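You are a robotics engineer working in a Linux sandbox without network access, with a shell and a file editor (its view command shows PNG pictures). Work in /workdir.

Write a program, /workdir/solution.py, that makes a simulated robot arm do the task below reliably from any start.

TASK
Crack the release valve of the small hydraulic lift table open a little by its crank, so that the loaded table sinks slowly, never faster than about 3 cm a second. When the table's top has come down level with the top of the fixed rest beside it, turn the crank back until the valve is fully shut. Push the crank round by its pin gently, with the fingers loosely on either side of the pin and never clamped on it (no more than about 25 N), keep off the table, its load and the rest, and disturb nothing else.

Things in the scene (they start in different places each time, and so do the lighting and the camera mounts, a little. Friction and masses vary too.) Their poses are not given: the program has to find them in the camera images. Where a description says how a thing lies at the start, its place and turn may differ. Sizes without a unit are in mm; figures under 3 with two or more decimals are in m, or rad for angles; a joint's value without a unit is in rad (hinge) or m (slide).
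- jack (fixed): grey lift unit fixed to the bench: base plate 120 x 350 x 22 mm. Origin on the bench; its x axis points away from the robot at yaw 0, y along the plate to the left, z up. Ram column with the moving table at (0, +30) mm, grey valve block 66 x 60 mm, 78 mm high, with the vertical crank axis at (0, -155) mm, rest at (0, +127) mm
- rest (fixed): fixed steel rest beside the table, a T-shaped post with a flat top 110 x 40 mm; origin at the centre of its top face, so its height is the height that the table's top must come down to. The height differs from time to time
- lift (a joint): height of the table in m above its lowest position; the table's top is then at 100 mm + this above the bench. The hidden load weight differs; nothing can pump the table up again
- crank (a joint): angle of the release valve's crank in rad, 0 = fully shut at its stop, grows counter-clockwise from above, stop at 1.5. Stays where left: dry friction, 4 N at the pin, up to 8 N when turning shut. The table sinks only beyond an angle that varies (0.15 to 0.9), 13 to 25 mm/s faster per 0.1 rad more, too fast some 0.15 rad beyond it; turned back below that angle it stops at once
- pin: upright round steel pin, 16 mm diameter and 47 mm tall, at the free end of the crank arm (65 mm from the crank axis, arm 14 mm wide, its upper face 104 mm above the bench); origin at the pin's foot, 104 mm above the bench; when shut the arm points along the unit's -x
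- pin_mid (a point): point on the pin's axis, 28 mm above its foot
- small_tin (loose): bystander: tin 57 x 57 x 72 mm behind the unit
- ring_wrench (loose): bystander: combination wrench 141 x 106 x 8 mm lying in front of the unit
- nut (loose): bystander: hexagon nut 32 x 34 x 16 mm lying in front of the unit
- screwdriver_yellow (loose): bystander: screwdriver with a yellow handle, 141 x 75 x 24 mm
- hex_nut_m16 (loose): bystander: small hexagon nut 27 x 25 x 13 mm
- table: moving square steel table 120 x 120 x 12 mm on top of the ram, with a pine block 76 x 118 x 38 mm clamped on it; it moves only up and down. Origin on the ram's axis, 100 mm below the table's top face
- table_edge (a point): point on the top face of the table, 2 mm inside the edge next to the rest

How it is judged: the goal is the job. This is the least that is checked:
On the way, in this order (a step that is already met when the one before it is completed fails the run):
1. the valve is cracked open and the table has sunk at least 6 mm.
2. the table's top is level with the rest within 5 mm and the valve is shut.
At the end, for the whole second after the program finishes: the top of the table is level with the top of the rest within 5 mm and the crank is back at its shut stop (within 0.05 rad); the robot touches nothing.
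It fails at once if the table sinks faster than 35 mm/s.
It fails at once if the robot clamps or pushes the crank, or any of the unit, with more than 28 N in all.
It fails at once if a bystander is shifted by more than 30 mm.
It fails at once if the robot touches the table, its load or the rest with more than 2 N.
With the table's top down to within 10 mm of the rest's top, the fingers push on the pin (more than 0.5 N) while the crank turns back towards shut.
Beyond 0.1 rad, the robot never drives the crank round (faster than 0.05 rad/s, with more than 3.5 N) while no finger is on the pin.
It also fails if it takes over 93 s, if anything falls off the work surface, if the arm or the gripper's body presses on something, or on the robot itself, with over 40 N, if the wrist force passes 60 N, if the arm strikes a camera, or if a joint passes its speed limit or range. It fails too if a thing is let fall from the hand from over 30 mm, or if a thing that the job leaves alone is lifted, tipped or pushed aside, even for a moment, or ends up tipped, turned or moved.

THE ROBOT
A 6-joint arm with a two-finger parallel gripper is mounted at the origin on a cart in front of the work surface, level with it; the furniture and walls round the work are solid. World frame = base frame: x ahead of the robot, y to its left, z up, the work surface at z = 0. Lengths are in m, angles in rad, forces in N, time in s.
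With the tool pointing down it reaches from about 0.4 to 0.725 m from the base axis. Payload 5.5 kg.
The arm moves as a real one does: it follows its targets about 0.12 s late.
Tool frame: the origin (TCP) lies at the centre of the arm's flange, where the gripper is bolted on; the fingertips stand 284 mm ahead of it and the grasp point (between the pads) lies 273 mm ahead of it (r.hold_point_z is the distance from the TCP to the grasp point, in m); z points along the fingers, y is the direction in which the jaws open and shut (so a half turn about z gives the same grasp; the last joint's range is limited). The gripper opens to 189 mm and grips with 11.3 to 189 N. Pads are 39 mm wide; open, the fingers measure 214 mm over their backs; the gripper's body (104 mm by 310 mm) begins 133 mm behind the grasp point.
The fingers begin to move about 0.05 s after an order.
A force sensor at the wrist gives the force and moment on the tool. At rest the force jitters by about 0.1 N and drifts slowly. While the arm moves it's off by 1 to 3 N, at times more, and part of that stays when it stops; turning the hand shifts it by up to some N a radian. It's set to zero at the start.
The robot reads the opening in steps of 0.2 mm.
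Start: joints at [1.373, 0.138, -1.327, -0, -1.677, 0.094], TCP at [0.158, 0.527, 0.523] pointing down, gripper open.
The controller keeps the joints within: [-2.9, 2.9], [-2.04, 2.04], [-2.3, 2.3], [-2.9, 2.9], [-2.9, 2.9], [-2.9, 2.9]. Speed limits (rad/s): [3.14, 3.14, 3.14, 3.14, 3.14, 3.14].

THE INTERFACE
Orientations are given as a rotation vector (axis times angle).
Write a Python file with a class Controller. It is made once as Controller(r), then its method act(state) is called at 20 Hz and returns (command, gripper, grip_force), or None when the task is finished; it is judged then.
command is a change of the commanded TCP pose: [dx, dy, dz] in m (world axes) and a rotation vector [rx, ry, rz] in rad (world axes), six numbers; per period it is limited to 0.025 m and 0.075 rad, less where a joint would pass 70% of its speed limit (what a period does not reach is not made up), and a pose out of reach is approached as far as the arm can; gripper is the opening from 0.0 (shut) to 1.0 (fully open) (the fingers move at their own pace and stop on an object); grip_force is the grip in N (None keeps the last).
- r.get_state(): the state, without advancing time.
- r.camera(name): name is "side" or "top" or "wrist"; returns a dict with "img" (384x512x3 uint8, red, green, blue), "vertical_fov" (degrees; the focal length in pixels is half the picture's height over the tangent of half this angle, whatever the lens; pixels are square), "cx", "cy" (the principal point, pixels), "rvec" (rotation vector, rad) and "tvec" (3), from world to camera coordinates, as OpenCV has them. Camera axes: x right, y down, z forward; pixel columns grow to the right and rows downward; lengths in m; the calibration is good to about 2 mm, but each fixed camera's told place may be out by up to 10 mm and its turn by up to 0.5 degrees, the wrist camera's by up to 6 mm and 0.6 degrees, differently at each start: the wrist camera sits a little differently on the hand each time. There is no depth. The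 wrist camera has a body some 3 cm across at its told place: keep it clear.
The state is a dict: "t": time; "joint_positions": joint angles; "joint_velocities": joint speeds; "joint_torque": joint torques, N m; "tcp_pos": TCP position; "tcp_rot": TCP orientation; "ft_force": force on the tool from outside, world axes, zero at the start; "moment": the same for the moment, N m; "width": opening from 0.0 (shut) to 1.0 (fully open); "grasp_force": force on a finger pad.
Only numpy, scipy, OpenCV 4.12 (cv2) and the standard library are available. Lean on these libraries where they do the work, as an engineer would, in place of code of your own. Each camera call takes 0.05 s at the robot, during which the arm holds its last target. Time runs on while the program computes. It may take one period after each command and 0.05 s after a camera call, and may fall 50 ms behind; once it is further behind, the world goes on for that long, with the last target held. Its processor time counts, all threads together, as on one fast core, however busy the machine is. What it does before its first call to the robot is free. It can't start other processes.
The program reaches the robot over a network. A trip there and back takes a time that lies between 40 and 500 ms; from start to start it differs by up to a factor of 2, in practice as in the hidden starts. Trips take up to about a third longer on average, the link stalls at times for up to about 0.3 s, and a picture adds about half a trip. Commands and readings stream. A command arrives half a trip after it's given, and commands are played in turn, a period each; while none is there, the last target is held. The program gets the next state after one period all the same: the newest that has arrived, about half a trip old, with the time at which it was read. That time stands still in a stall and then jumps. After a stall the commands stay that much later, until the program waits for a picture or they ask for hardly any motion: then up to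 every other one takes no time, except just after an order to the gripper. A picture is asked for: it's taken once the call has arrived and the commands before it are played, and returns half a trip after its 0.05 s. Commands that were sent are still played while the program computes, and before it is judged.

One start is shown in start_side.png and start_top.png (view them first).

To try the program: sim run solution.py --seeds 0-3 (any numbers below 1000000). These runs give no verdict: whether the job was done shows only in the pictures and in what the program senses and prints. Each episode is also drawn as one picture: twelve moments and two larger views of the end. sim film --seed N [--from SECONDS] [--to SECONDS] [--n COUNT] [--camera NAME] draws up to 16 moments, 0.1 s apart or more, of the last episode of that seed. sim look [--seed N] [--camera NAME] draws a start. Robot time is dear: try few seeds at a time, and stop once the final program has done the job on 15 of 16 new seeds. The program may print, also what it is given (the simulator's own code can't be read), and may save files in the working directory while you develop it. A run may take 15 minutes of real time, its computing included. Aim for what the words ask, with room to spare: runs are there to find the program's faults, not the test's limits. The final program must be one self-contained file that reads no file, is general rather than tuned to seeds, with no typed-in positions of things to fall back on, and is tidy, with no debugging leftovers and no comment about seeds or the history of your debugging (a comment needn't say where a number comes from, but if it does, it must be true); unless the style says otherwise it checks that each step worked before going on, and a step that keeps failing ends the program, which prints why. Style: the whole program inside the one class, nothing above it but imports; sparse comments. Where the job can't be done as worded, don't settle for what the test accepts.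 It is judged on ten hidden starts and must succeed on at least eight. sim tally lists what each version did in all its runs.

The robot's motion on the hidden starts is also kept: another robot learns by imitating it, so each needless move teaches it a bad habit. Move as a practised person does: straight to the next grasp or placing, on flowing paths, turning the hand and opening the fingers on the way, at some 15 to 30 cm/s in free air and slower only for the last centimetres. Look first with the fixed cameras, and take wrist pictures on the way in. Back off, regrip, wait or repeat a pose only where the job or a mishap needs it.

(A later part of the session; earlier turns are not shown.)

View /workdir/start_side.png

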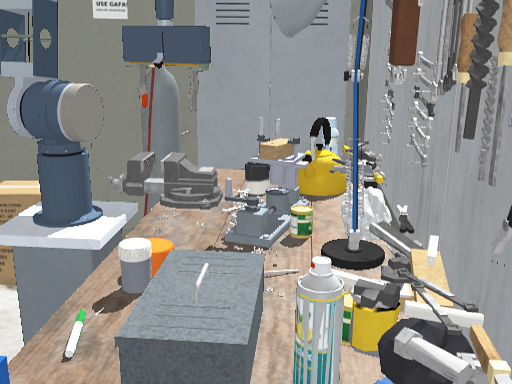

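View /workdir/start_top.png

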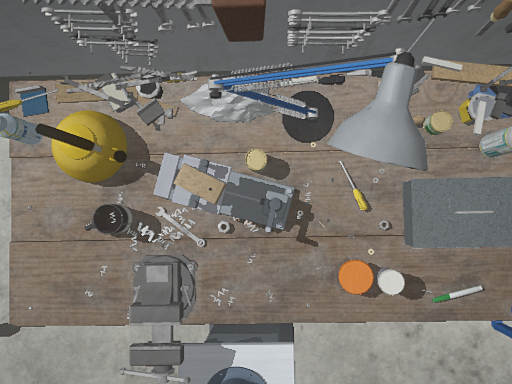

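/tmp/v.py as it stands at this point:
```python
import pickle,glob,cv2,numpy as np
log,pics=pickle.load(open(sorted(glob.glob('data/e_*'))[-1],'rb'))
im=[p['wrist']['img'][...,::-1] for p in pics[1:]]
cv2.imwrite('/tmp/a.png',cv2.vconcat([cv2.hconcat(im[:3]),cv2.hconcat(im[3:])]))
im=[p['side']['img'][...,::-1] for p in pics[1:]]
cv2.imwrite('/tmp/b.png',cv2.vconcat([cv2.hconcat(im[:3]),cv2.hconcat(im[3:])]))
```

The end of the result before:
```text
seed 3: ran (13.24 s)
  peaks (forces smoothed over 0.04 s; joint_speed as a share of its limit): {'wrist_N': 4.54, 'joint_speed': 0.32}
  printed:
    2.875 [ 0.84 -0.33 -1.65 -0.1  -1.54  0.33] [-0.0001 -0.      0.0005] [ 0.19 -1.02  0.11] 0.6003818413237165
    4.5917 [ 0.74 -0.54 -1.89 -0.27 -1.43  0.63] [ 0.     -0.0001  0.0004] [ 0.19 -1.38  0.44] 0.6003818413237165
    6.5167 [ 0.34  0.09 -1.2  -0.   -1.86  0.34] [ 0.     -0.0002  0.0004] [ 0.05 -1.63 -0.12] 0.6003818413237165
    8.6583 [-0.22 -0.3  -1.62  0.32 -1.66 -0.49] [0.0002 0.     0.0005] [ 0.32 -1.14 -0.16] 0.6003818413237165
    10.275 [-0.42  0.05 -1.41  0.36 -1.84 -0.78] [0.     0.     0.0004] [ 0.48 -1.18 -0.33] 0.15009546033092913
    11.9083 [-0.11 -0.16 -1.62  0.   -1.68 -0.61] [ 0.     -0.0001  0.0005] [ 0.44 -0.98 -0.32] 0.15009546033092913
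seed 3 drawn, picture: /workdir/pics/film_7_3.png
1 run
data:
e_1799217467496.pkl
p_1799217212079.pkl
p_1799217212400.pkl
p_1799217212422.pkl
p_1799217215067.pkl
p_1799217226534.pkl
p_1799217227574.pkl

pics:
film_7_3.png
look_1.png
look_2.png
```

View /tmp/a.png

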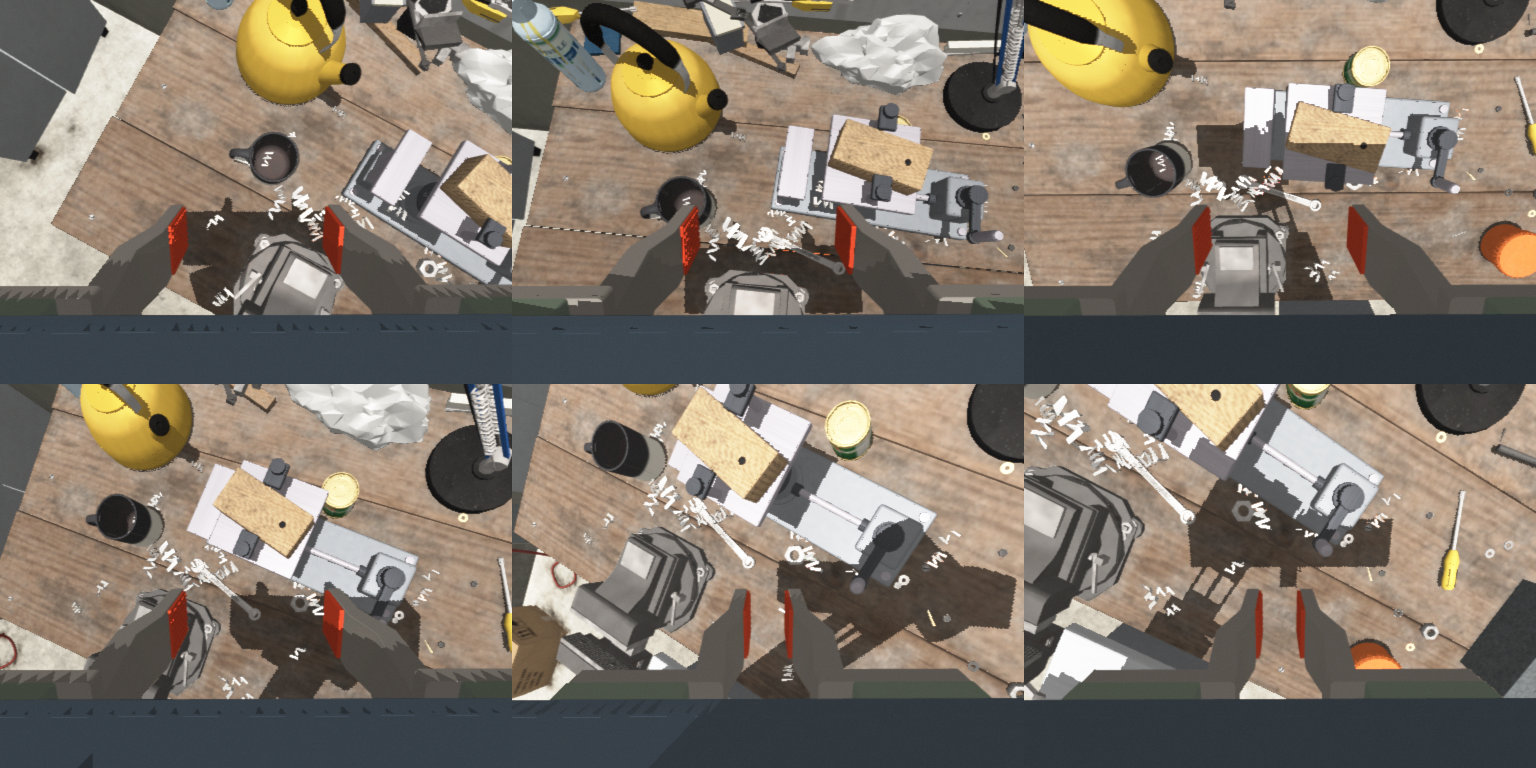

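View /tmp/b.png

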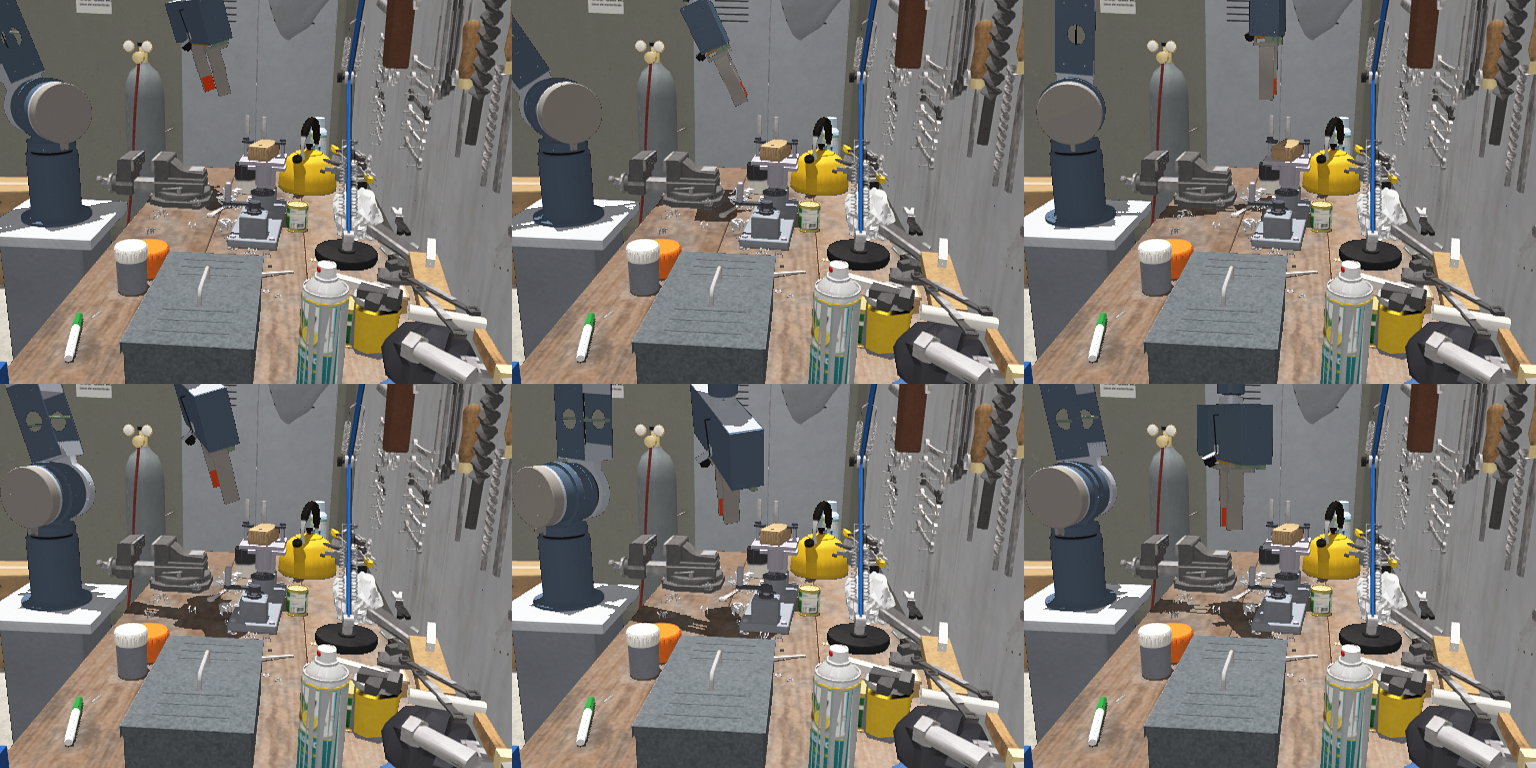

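```bash
cd /workdir; cat > /tmp/k.py <<'E'
import pickle,glob,cv2,numpy as np
from scipy.spatial.transform import Rotation as R
from scipy.optimize import least_squares
np.set_printoptions(precision=4,suppress=True,linewidth=150)
log,pics=pickle.load(open(sorted(glob.glob('data/e_*'))[-1],'rb'))
Q=np.array([s['joint_positions'] for s in log]);P=np.array([s['tcp_pos'] for s in log]);O=R.from_rotvec([s['tcp_rot'] for s in log])
import itertools
def fk(Q,sg,x):
    r=R.identity(len(Q));p=np.zeros((len(Q),3))
    offs=[[0,0,0],[x[0],0,x[1]],[0,0,x[2]],[x[3],x[4],x[5]],[0,0,0],[0,x[7],0]]
    for i,a in enumerate('zyyzyz'):
        p=p+r.apply(offs[i]); r=r*R.from_euler(a,sg[i]*Q[:,i])
    return p+r.apply([0,0,x[6]]),r
for sg in itertools.product([1],[1],[1,-1],[1,-1],[1,-1],[1,-1]):
    p,r=fk(Q,sg,np.zeros(8)); d=r.inv()*O
    if np.std((d*d[0].inv()).magnitude())<.01:
        print(sg,d[0].as_rotvec())
        o=least_squares(lambda x:(fk(Q,sg,x)[0]-P).ravel(),np.ones(8)*.1);print(o.x,np.abs(o.fun).max())
print(np.diff([s['t'] for s in log])[:80])
im=[cv2.resize(pics[i]['wrist']['img'][y:y+200,x:x+300,::-1],None,fx=3.2,fy=3.2,interpolation=cv2.INTER_CUBIC) for i,x,y in((2,212,70),(3,180,30),(4,160,50),(5,130,10))]
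cv2.imwrite('/tmp/a.png',cv2.vconcat([cv2.hconcat(im[:2]),cv2.hconcat(im[2:])]))
E
python3 /tmp/k.py
```

View /tmp/a.png

View /workdir/pics/film_7_3.png

```text
(1, 1, -1, 1, -1, 1) [ 0.     -0.      3.1416]
[ 0.      0.2933  0.3725  0.      0.0124  0.4993  0.1921 -0.0638] 1.3520609631889613e-10
[0.2917 0.0583 0.0417 0.0583 0.05   0.05   0.0417 0.05   0.0583 0.05   0.0417 0.0583 0.05   0.05   0.05   0.05   0.05   0.05   0.05   0.05   0.0417
 0.0583 0.05   0.0417 0.05   0.0583 0.05   0.05   0.05   0.05   0.05   0.05   0.05   0.05   0.05   0.05   0.0417 0.0583 0.05   0.0417 0.0583 0.0417
 0.0583 0.0417 0.4833 0.05   0.05   0.05   0.0417 0.05   0.05   0.0583 0.05   0.0417 0.05   0.0583 0.05   0.05   0.05   0.05   0.05   0.05   0.0417
 0.0583 0.05   0.05   0.05   0.05   0.0417 0.0583 0.4667 0.05   0.0583 0.05   0.0417 0.0583 0.05   0.05   0.0417 0.0583]
```

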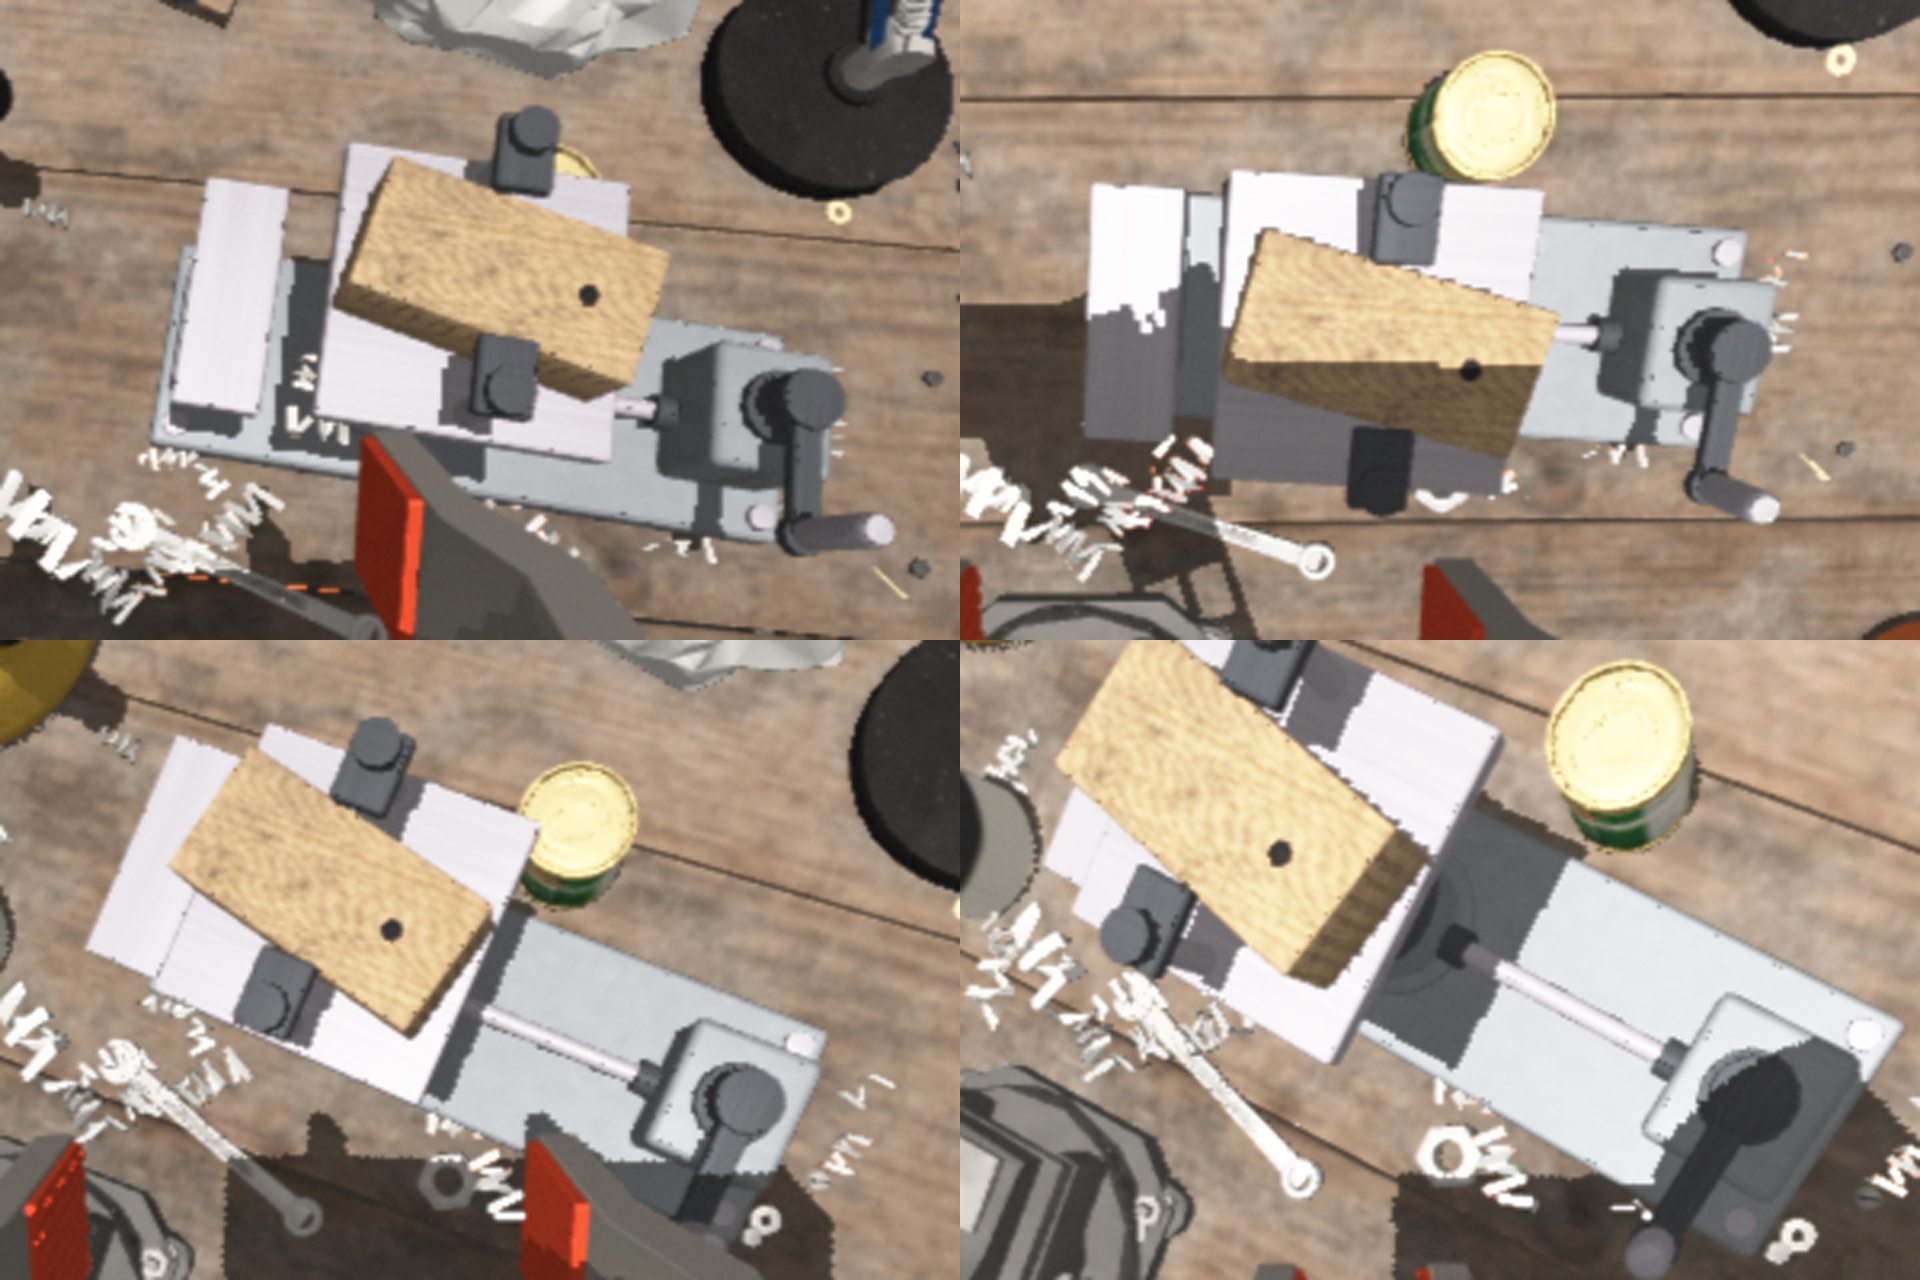

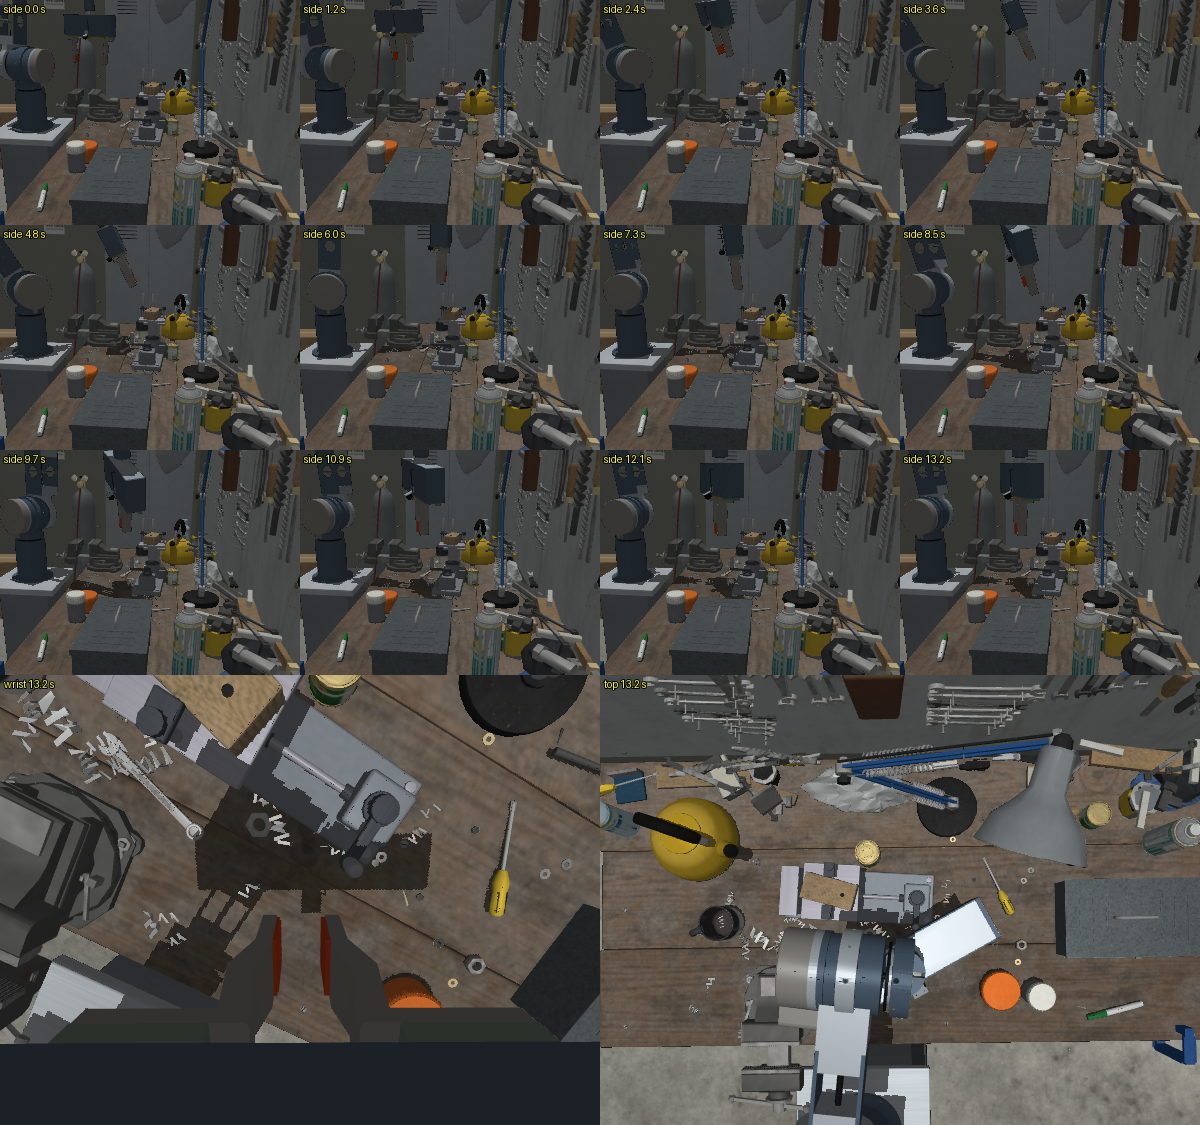

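```bash
cd /workdir; for s in $(seq 10 33); do sim look --seed $s --camera top; done > /tmp/l.txt; cat > /tmp/v.py <<'E'
import cv2,numpy as np
fs=[l.split()[-1] for l in open('/tmp/l.txt')]
im=[cv2.resize(cv2.imread(f)[90:290,120:440],None,fx=1,fy=1) for f in fs]
cv2.imwrite('/tmp/a.png',cv2.vconcat([cv2.hconcat(im[i:i+6]) for i in range(0,24,6)]))
E
python3 /tmp/v.py; sim tally
```

View /tmp/a.png

```text
version 1, probe.py: 6 runs, on seeds 0-5; peak wrist force 0 N, highest fall 0 mm, largest shift of a thing to be left alone 0 mm
version 2, probe2.py: 1 runs, on seeds 3; peak wrist force 4 N, highest fall 0 mm, largest shift of a thing to be left alone 0 mm
The program as it stands hasn't run.
```

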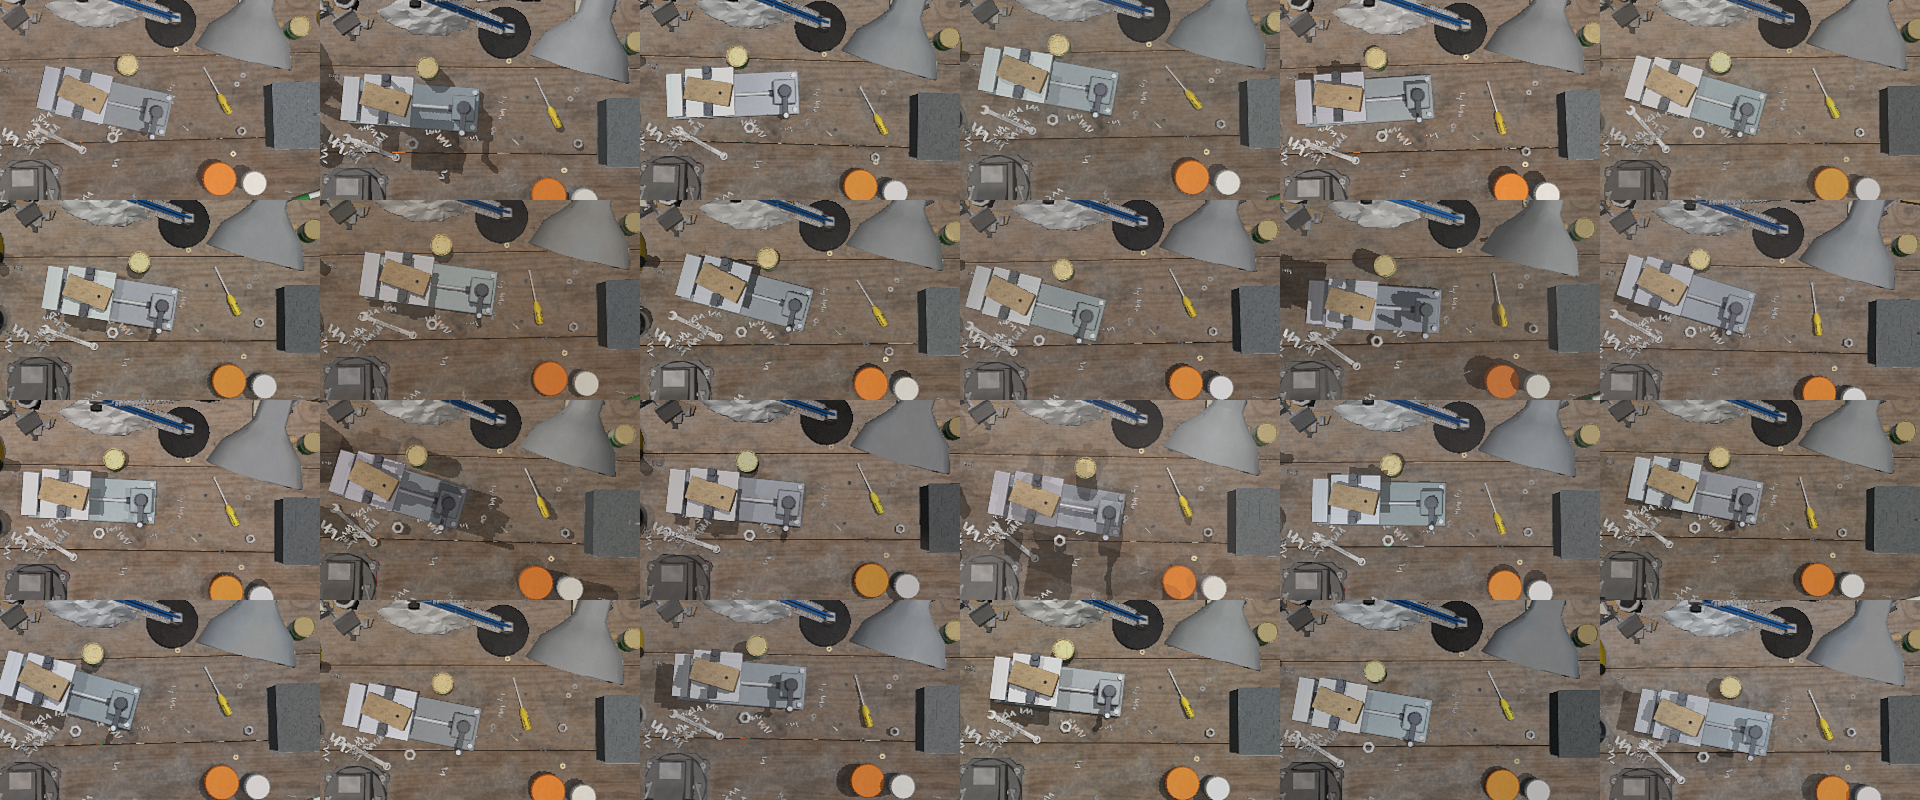

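```bash
cd /workdir; cat > /tmp/t.py <<'E'
import pickle,glob,cv2,numpy as np
from scipy.spatial.transform import Rotation as R
from scipy.optimize import least_squares
np.set_printoptions(precision=1,suppress=True,linewidth=150)
log,pics=pickle.load(open(sorted(glob.glob('data/e_*'))[0],'rb'))
off={2:(212,70,0,0),3:(180,30,960,0),4:(160,50,0,640),5:(130,10,960,640)}
F=dict(hole={2:(589,295),3:(1470,371),4:(391,930),5:(1280,853)},A={2:(395,157),3:(1267,228),4:(250,748)},B={2:(670,255),3:(1557,315),4:(492,908),5:(1394,828)},
C={2:(628,382),3:(1513,459),4:(408,1034),5:(1287,970)},D={2:(347,285),3:(1222,374),4:(170,864),5:(1056,765)},
tpp={2:(350,143),3:(1231,170),4:(268,725)},tpm={2:(630,184),3:(1543,189),4:(538,824),5:(1499,732)},tmm={2:(610,456),4:(418,1100),5:(1330,1060)},
rpp={2:(208,178),3:(1091,184),4:(176,737)},rmp={2:(176,401),3:(1084,436),4:(87,947)},pl={3:(1746,231),4:(826,1031),5:(1902,1022)},
pin={2:(880,530),3:(1765,509),5:(1648,1254)},hub={2:(814,397),3:(1741,349),4:(752,1097),5:(1756,1100)},b1={2:(535,128),3:(1413,198),4:(376,741)},b2={2:(511,397),4:(266,1010),5:(1126,937)},
c1={2:(493,190),3:(1375,260),4:(332,795)},c2={2:(551,198),3:(1436,265),4:(382,817),5:(1281,712)},bolt={3:(1726,252),4:(797,1043),5:(1863,1032)})
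K=list(F)
def known(x):
    h,r=x[3:5]
    return dict(tpp=(.06,.09,h),tpm=(.06,-.03,h),tmm=(-.06,-.03,h),rpp=(.055,.147,r),rmp=(-.055,.147,r),pin=(-.065,-.155,.151))
def res(x):
    o=[];kn=known(x)
    for i,k in enumerate(K):
        p=x[11+3*i:14+3*i]
        if k in kn:o+=list((p-kn[k])*2000)
        w=R.from_euler('z',x[2]).apply(p)+[x[0],x[1],0]
        for v,(a,b) in F[k].items():
            c=pics[v]['wrist'];q=R.from_rotvec(x[5:8]).apply(R.from_rotvec(c['rvec']).apply(w)+c['tvec'])+x[8:11]
            f=192/np.tan(np.radians(c['vertical_fov']/2));ox,oy,tx,ty=off[v]
            o+=[(f*q[0]/q[2]+c['cx']-((a-tx+.5)/3.2-.5+ox))*2,(f*q[1]/q[2]+c['cy']-((b-ty+.5)/3.2-.5+oy))*2]
    return np.r_[o,x[5:8]/.005,x[8:11]/.003]
x=np.r_[.55,.05,0,.22,.18,np.zeros(6),np.tile([0,0,.2],len(K))]
o=least_squares(res,x);x=o.x;print(x[:11]*1000,np.std(o.fun))
for i,k in enumerate(K):print(k,x[11+3*i:14+3*i]*1000)
im=[cv2.resize(pics[i]['wrist']['img'][190:330,150:370,::-1],None,fx=4,fy=4,interpolation=cv2.INTER_CUBIC) for i in(3,4,5,6)]
cv2.imwrite('/tmp/a.png',cv2.vconcat([cv2.hconcat(im[:2]),cv2.hconcat(im[2:])]))
E
python3 /tmp/t.py
```

View /tmp/a.png

```text
[559.   20.3 -58.6 175.9 129.2  -4.6  -1.2  -2.4  -0.7  -3.3  -2.7] 1.005847460745946
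hole [ -6.9   0.6 215.9]
A [ 37.4  77.2 213.6]
B [ 14.2 -28.7 214.2]
C [-37.4 -18.3 214.1]
D [-14.8  89.4 212.9]
tpp [ 59.5  89.6 175.7]
tpm [ 59.2 -29.6 175.8]
tmm [-58.8 -29.5 176. ]
rpp [ 54.5 146.9 129.1]
rmp [-54.4 146.5 129.3]
pl [  58.  -192.7   20.6]
pin [ -65.1 -154.9  150.9]
hub [   0.2 -157.2  103.3]
b1 [ 50.   30.1 228.1]
b2 [-51.5  29.5 227.1]
c1 [ 29.4  39.6 217.2]
c2 [ 28.6  18.5 218.8]
bolt [  46.5 -181.4   25.4]
```

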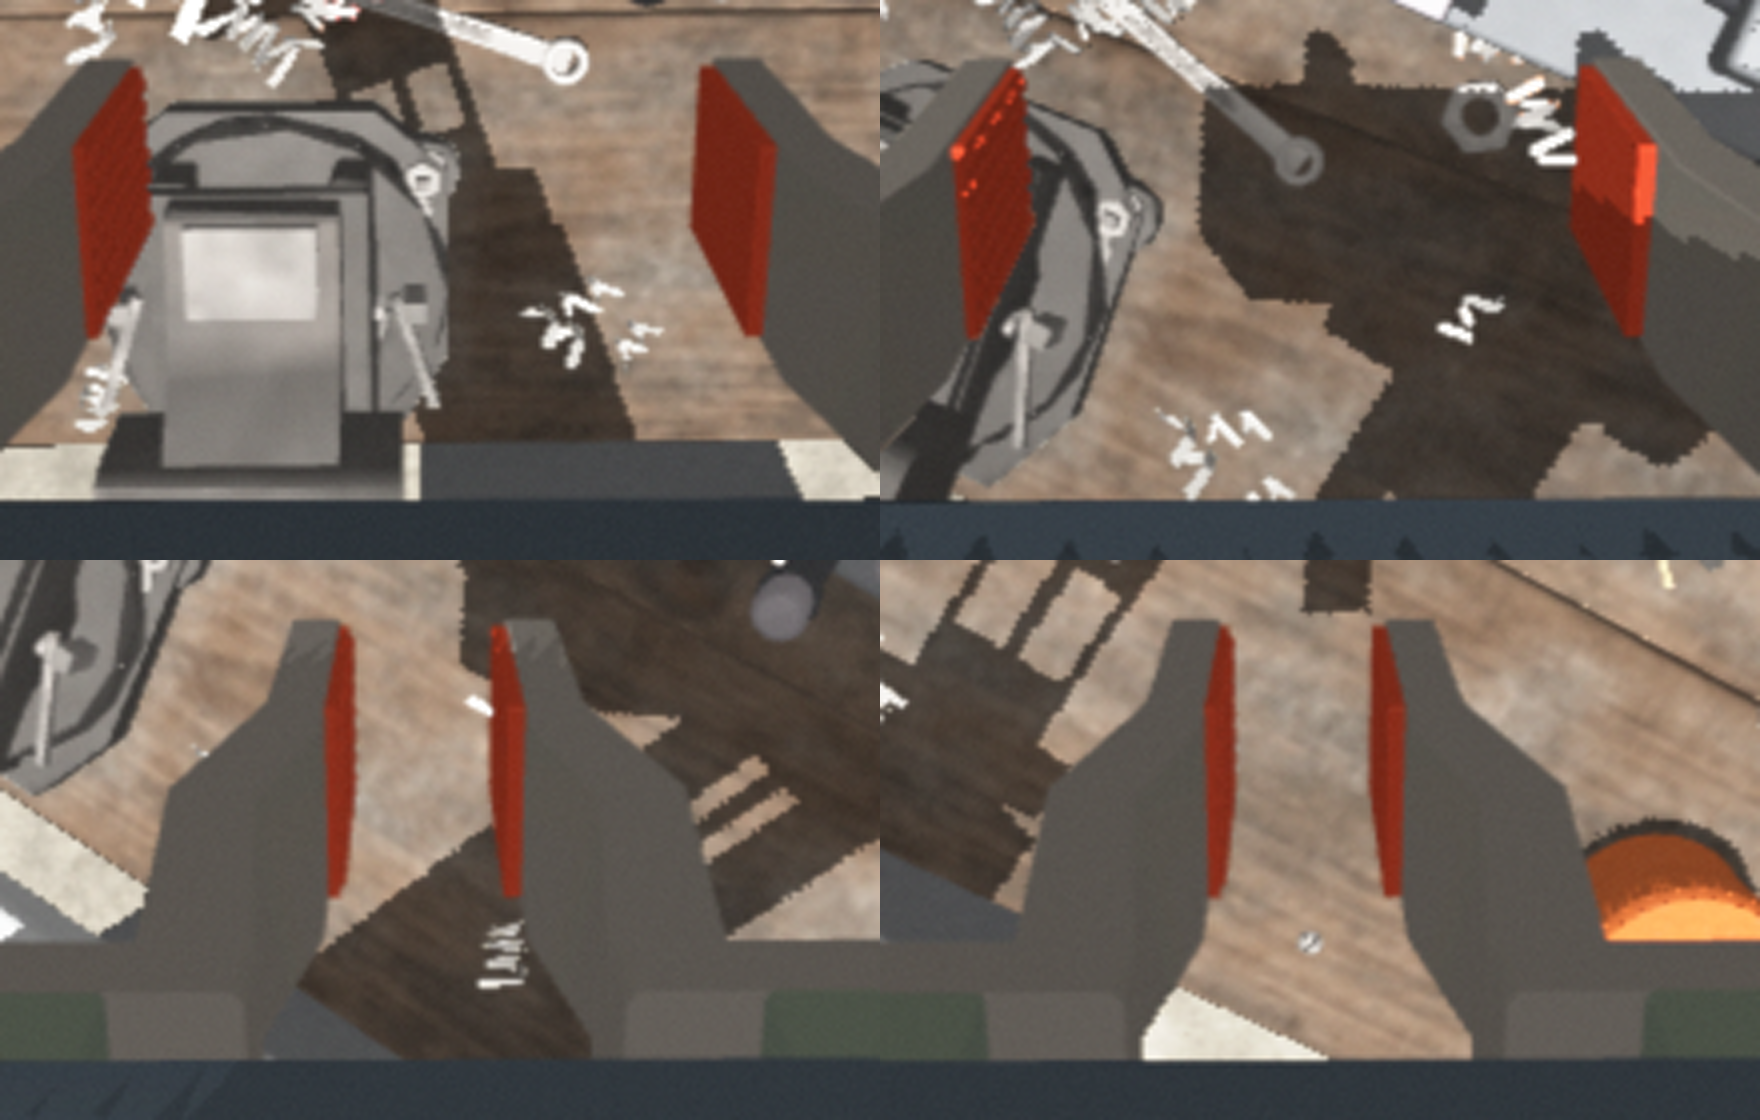

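```bash
cd /workdir; cat > /tmp/t.py <<'E'
import pickle,glob,cv2,numpy as np
log,pics=pickle.load(open(sorted(glob.glob('data/e_*'))[0],'rb'))
d=pickle.load(open(sorted(glob.glob('data/p_*'))[0],'rb'))
z=lambda im,x,y:cv2.resize(im[y:y+200,x:x+240,::-1],None,fx=4,fy=4,interpolation=cv2.INTER_CUBIC)
cv2.imwrite('/tmp/a.png',cv2.vconcat([cv2.hconcat([z(d['top']['img'],200,20),z(d['side']['img'],200,0)]),cv2.hconcat([z(pics[6]['top']['img'],130,160),z(pics[5]['top']['img'],160,160)])]))
E
python3 /tmp/t.py
```

View /tmp/a.png

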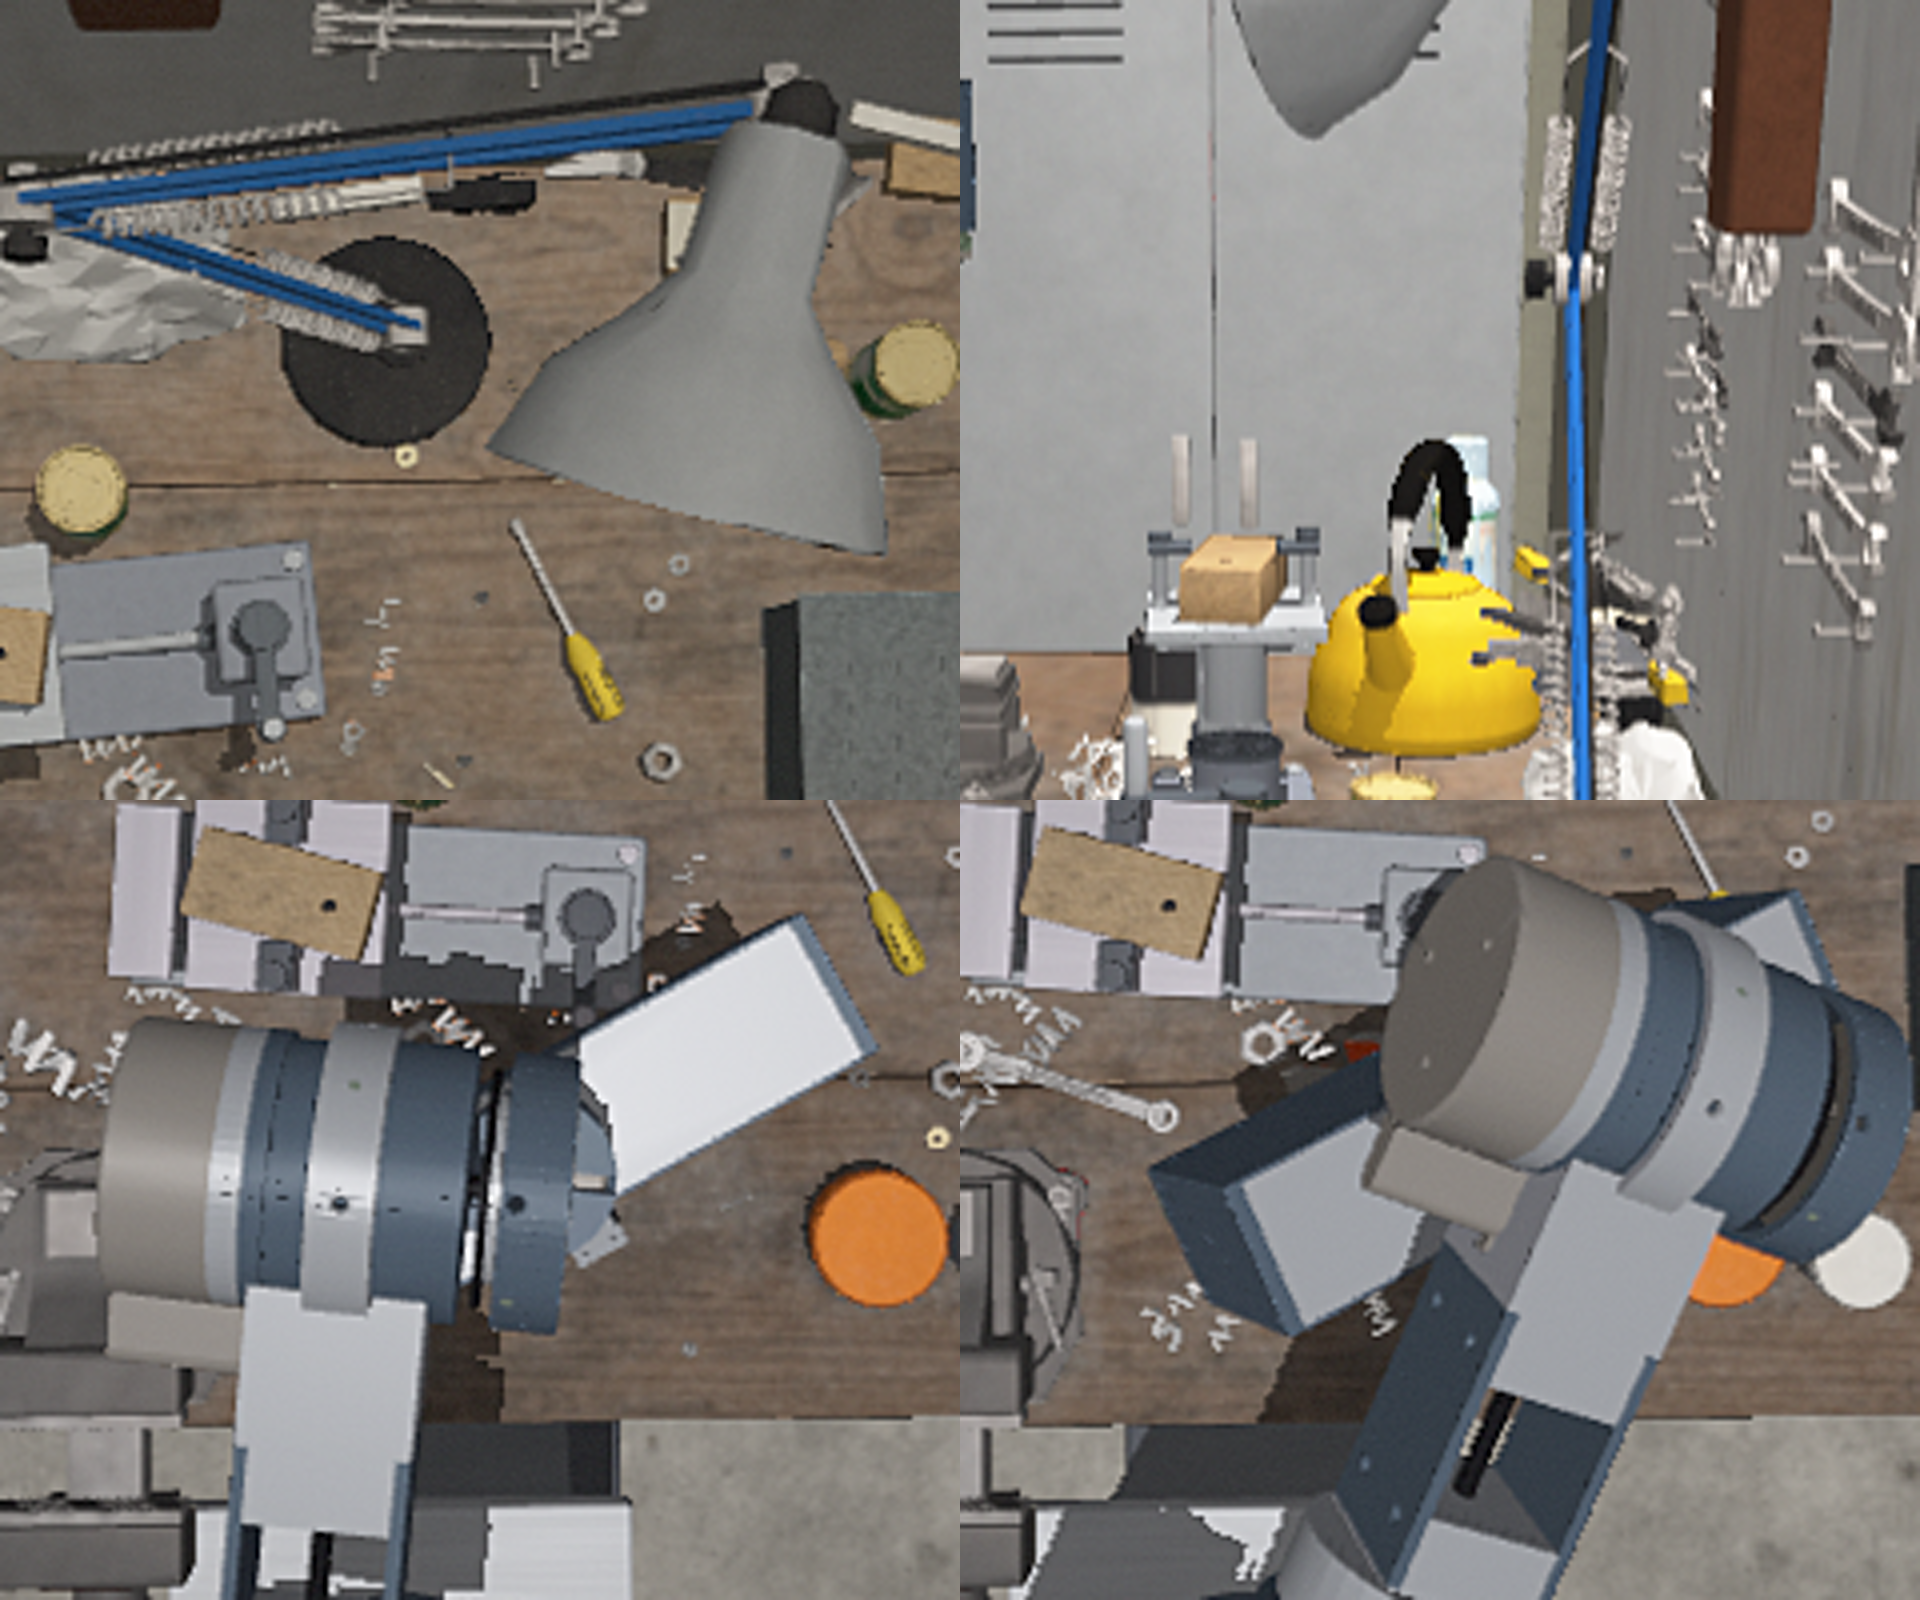

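```bash
cd /workdir; cat > /tmp/t.py <<'E'
import pickle,glob,cv2,numpy as np
from scipy.spatial.transform import Rotation as R
from scipy.optimize import least_squares
from scipy.spatial import cKDTree
np.set_printoptions(precision=3,suppress=True,linewidth=150)
d=pickle.load(open(sorted(glob.glob('data/p_*'))[0],'rb'))
def pr(c,w):
    q=R.from_rotvec(c['rvec']).apply(w)+c['tvec'];f=192/np.tan(np.radians(c['vertical_fov']/2));return f*q[:,:2]/q[:,2:]+[c['cx'],c['cy']]
T=np.array([(487,447),(600,490),(720,525),(820,545),(886,552)])/4+[200,20]
S=(np.array([(1233,0),(1250,55),(1280,112),(1312,138)])-[960,0])/4+[200,0]
a=np.linspace(0,6.283,2000)
def rim(x):return R.from_euler('ZY',x[3:5]).apply(np.c_[0*a,np.cos(a),np.sin(a)]*x[5])+x[:3]
def res(x):
    w=rim(x);t=pr(d['top'],w);s=pr(d['side'],w)
    return np.r_[cKDTree(t).query(T)[0],cKDTree(s).query(S)[0],t[:,0].min()-T[0,0],t[:,0].max()-T[-1,0],s[:,1].max()-S[-1,1]]
o=least_squares(res,[.61,-.29,.58,-.2,-.3,.085],diff_step=1e-3);x=o.x;print(x,o.fun)
ax=R.from_euler('ZY',x[3:5]).apply([1,0,0]);print(ax)
L=np.vstack([x[:3]+(rim(x)[::40]-x[:3])*k+ax*t for k,t in((1,0),(.5,0),(.9,.025),(.75,.05),(.4,.08))])
def fk(q):
    r=R.identity();p=np.zeros(3);fr=[]
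    for i,(a_,o_,s) in enumerate(zip('zyyzyz',[[0,0,0],[0,0,.2933],[0,0,.3725],[0,.0124,.4993],[0,0,0],[0,-.0638,0]],[1,1,-1,1,-1,1])):
        p=p+r.apply(o_);r=r*R.from_euler(a_,s*q[i]);fr.append((p,r))
    return p+r.apply([0,0,.1921]),r*R.from_euler('z',np.pi),fr
def ori(az,lean):return R.from_euler('z',az)*R.from_euler('y',-lean)*R.from_euler('x',np.pi)
for lean in(0,.15,.3,.4):
  for k in (1,.7):
    out=[]
    for hub,yaw in(((.60,-.14),.1),((.57,-.17),.1),((.48,-.10),-.38)):
      for th in(0,.5,1.0):
        g=np.r_[np.array(hub)-.065*np.array([np.cos(yaw+th),np.sin(yaw+th)]),.135];q_=ori(yaw+k*th,lean);p=g-q_.apply([0,0,.273])
        q=least_squares(lambda q:np.r_[fk(q)[0]-p,(fk(q)[1]*q_.inv()).as_rotvec()],[-.1,0,-1.6,0,-1.6,-.3]).x
        P,r=fk(q)[2][4];l=r.inv().apply(L-P)
        c=np.hypot(np.maximum(np.hypot(l[:,0],l[:,2])-.05,0),np.maximum(np.abs(l[:,1])-.085,0)).min()
        out.append('%.3f/%.2f'%(c,q[2]))
    print(lean,k,out)
E
python3 /tmp/t.py
```

```text
[ 0.598 -0.281  0.563 -0.246 -0.312  0.085] [ 0.951  0.891  0.41   0.131  2.016  1.813  0.31   0.384  0.229 -0.6    0.915 -0.196]
[ 0.923 -0.232  0.307]
0 1 ['0.038/-1.54', '0.011/-1.48', '0.000/-1.39', '0.049/-1.60', '0.032/-1.54', '0.003/-1.44', '0.172/-1.88', '0.157/-1.88', '0.134/-1.83']
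0 0.7 ['0.038/-1.54', '0.011/-1.48', '0.000/-1.39', '0.049/-1.60', '0.032/-1.54', '0.003/-1.44', '0.172/-1.88', '0.157/-1.88', '0.134/-1.83']
0.15 1 ['0.094/-1.72', '0.053/-1.59', '0.000/-1.39', '0.114/-1.77', '0.065/-1.63', '0.000/-1.43', '0.240/-2.06', '0.217/-2.03', '0.176/-1.91']
0.15 0.7 ['0.094/-1.72', '0.062/-1.62', '0.010/-1.46', '0.114/-1.77', '0.074/-1.66', '0.019/-1.50', '0.240/-2.06', '0.221/-2.04', '0.191/-1.96']
0.3 1 ['0.159/-1.90', '0.079/-1.69', '0.000/-1.39', '0.174/-1.93', '0.079/-1.71', '0.000/-1.42', '0.309/-2.23', '0.280/-2.17', '0.195/-1.99']
0.3 0.7 ['0.159/-1.90', '0.099/-1.74', '0.017/-1.52', '0.174/-1.93', '0.101/-1.77', '0.022/-1.55', '0.309/-2.23', '0.286/-2.20', '0.239/-2.07']
0.4 1 ['0.200/-2.01', '0.085/-1.75', '0.000/-1.39', '0.207/-2.03', '0.093/-1.76', '0.000/-1.40', '0.354/-2.35', '0.322/-2.27', '0.199/-2.03']
0.4 0.7 ['0.200/-2.01', '0.112/-1.82', '0.022/-1.56', '0.207/-2.03', '0.116/-1.83', '0.035/-1.57', '0.354/-2.35', '0.331/-2.31', '0.256/-2.15']
```

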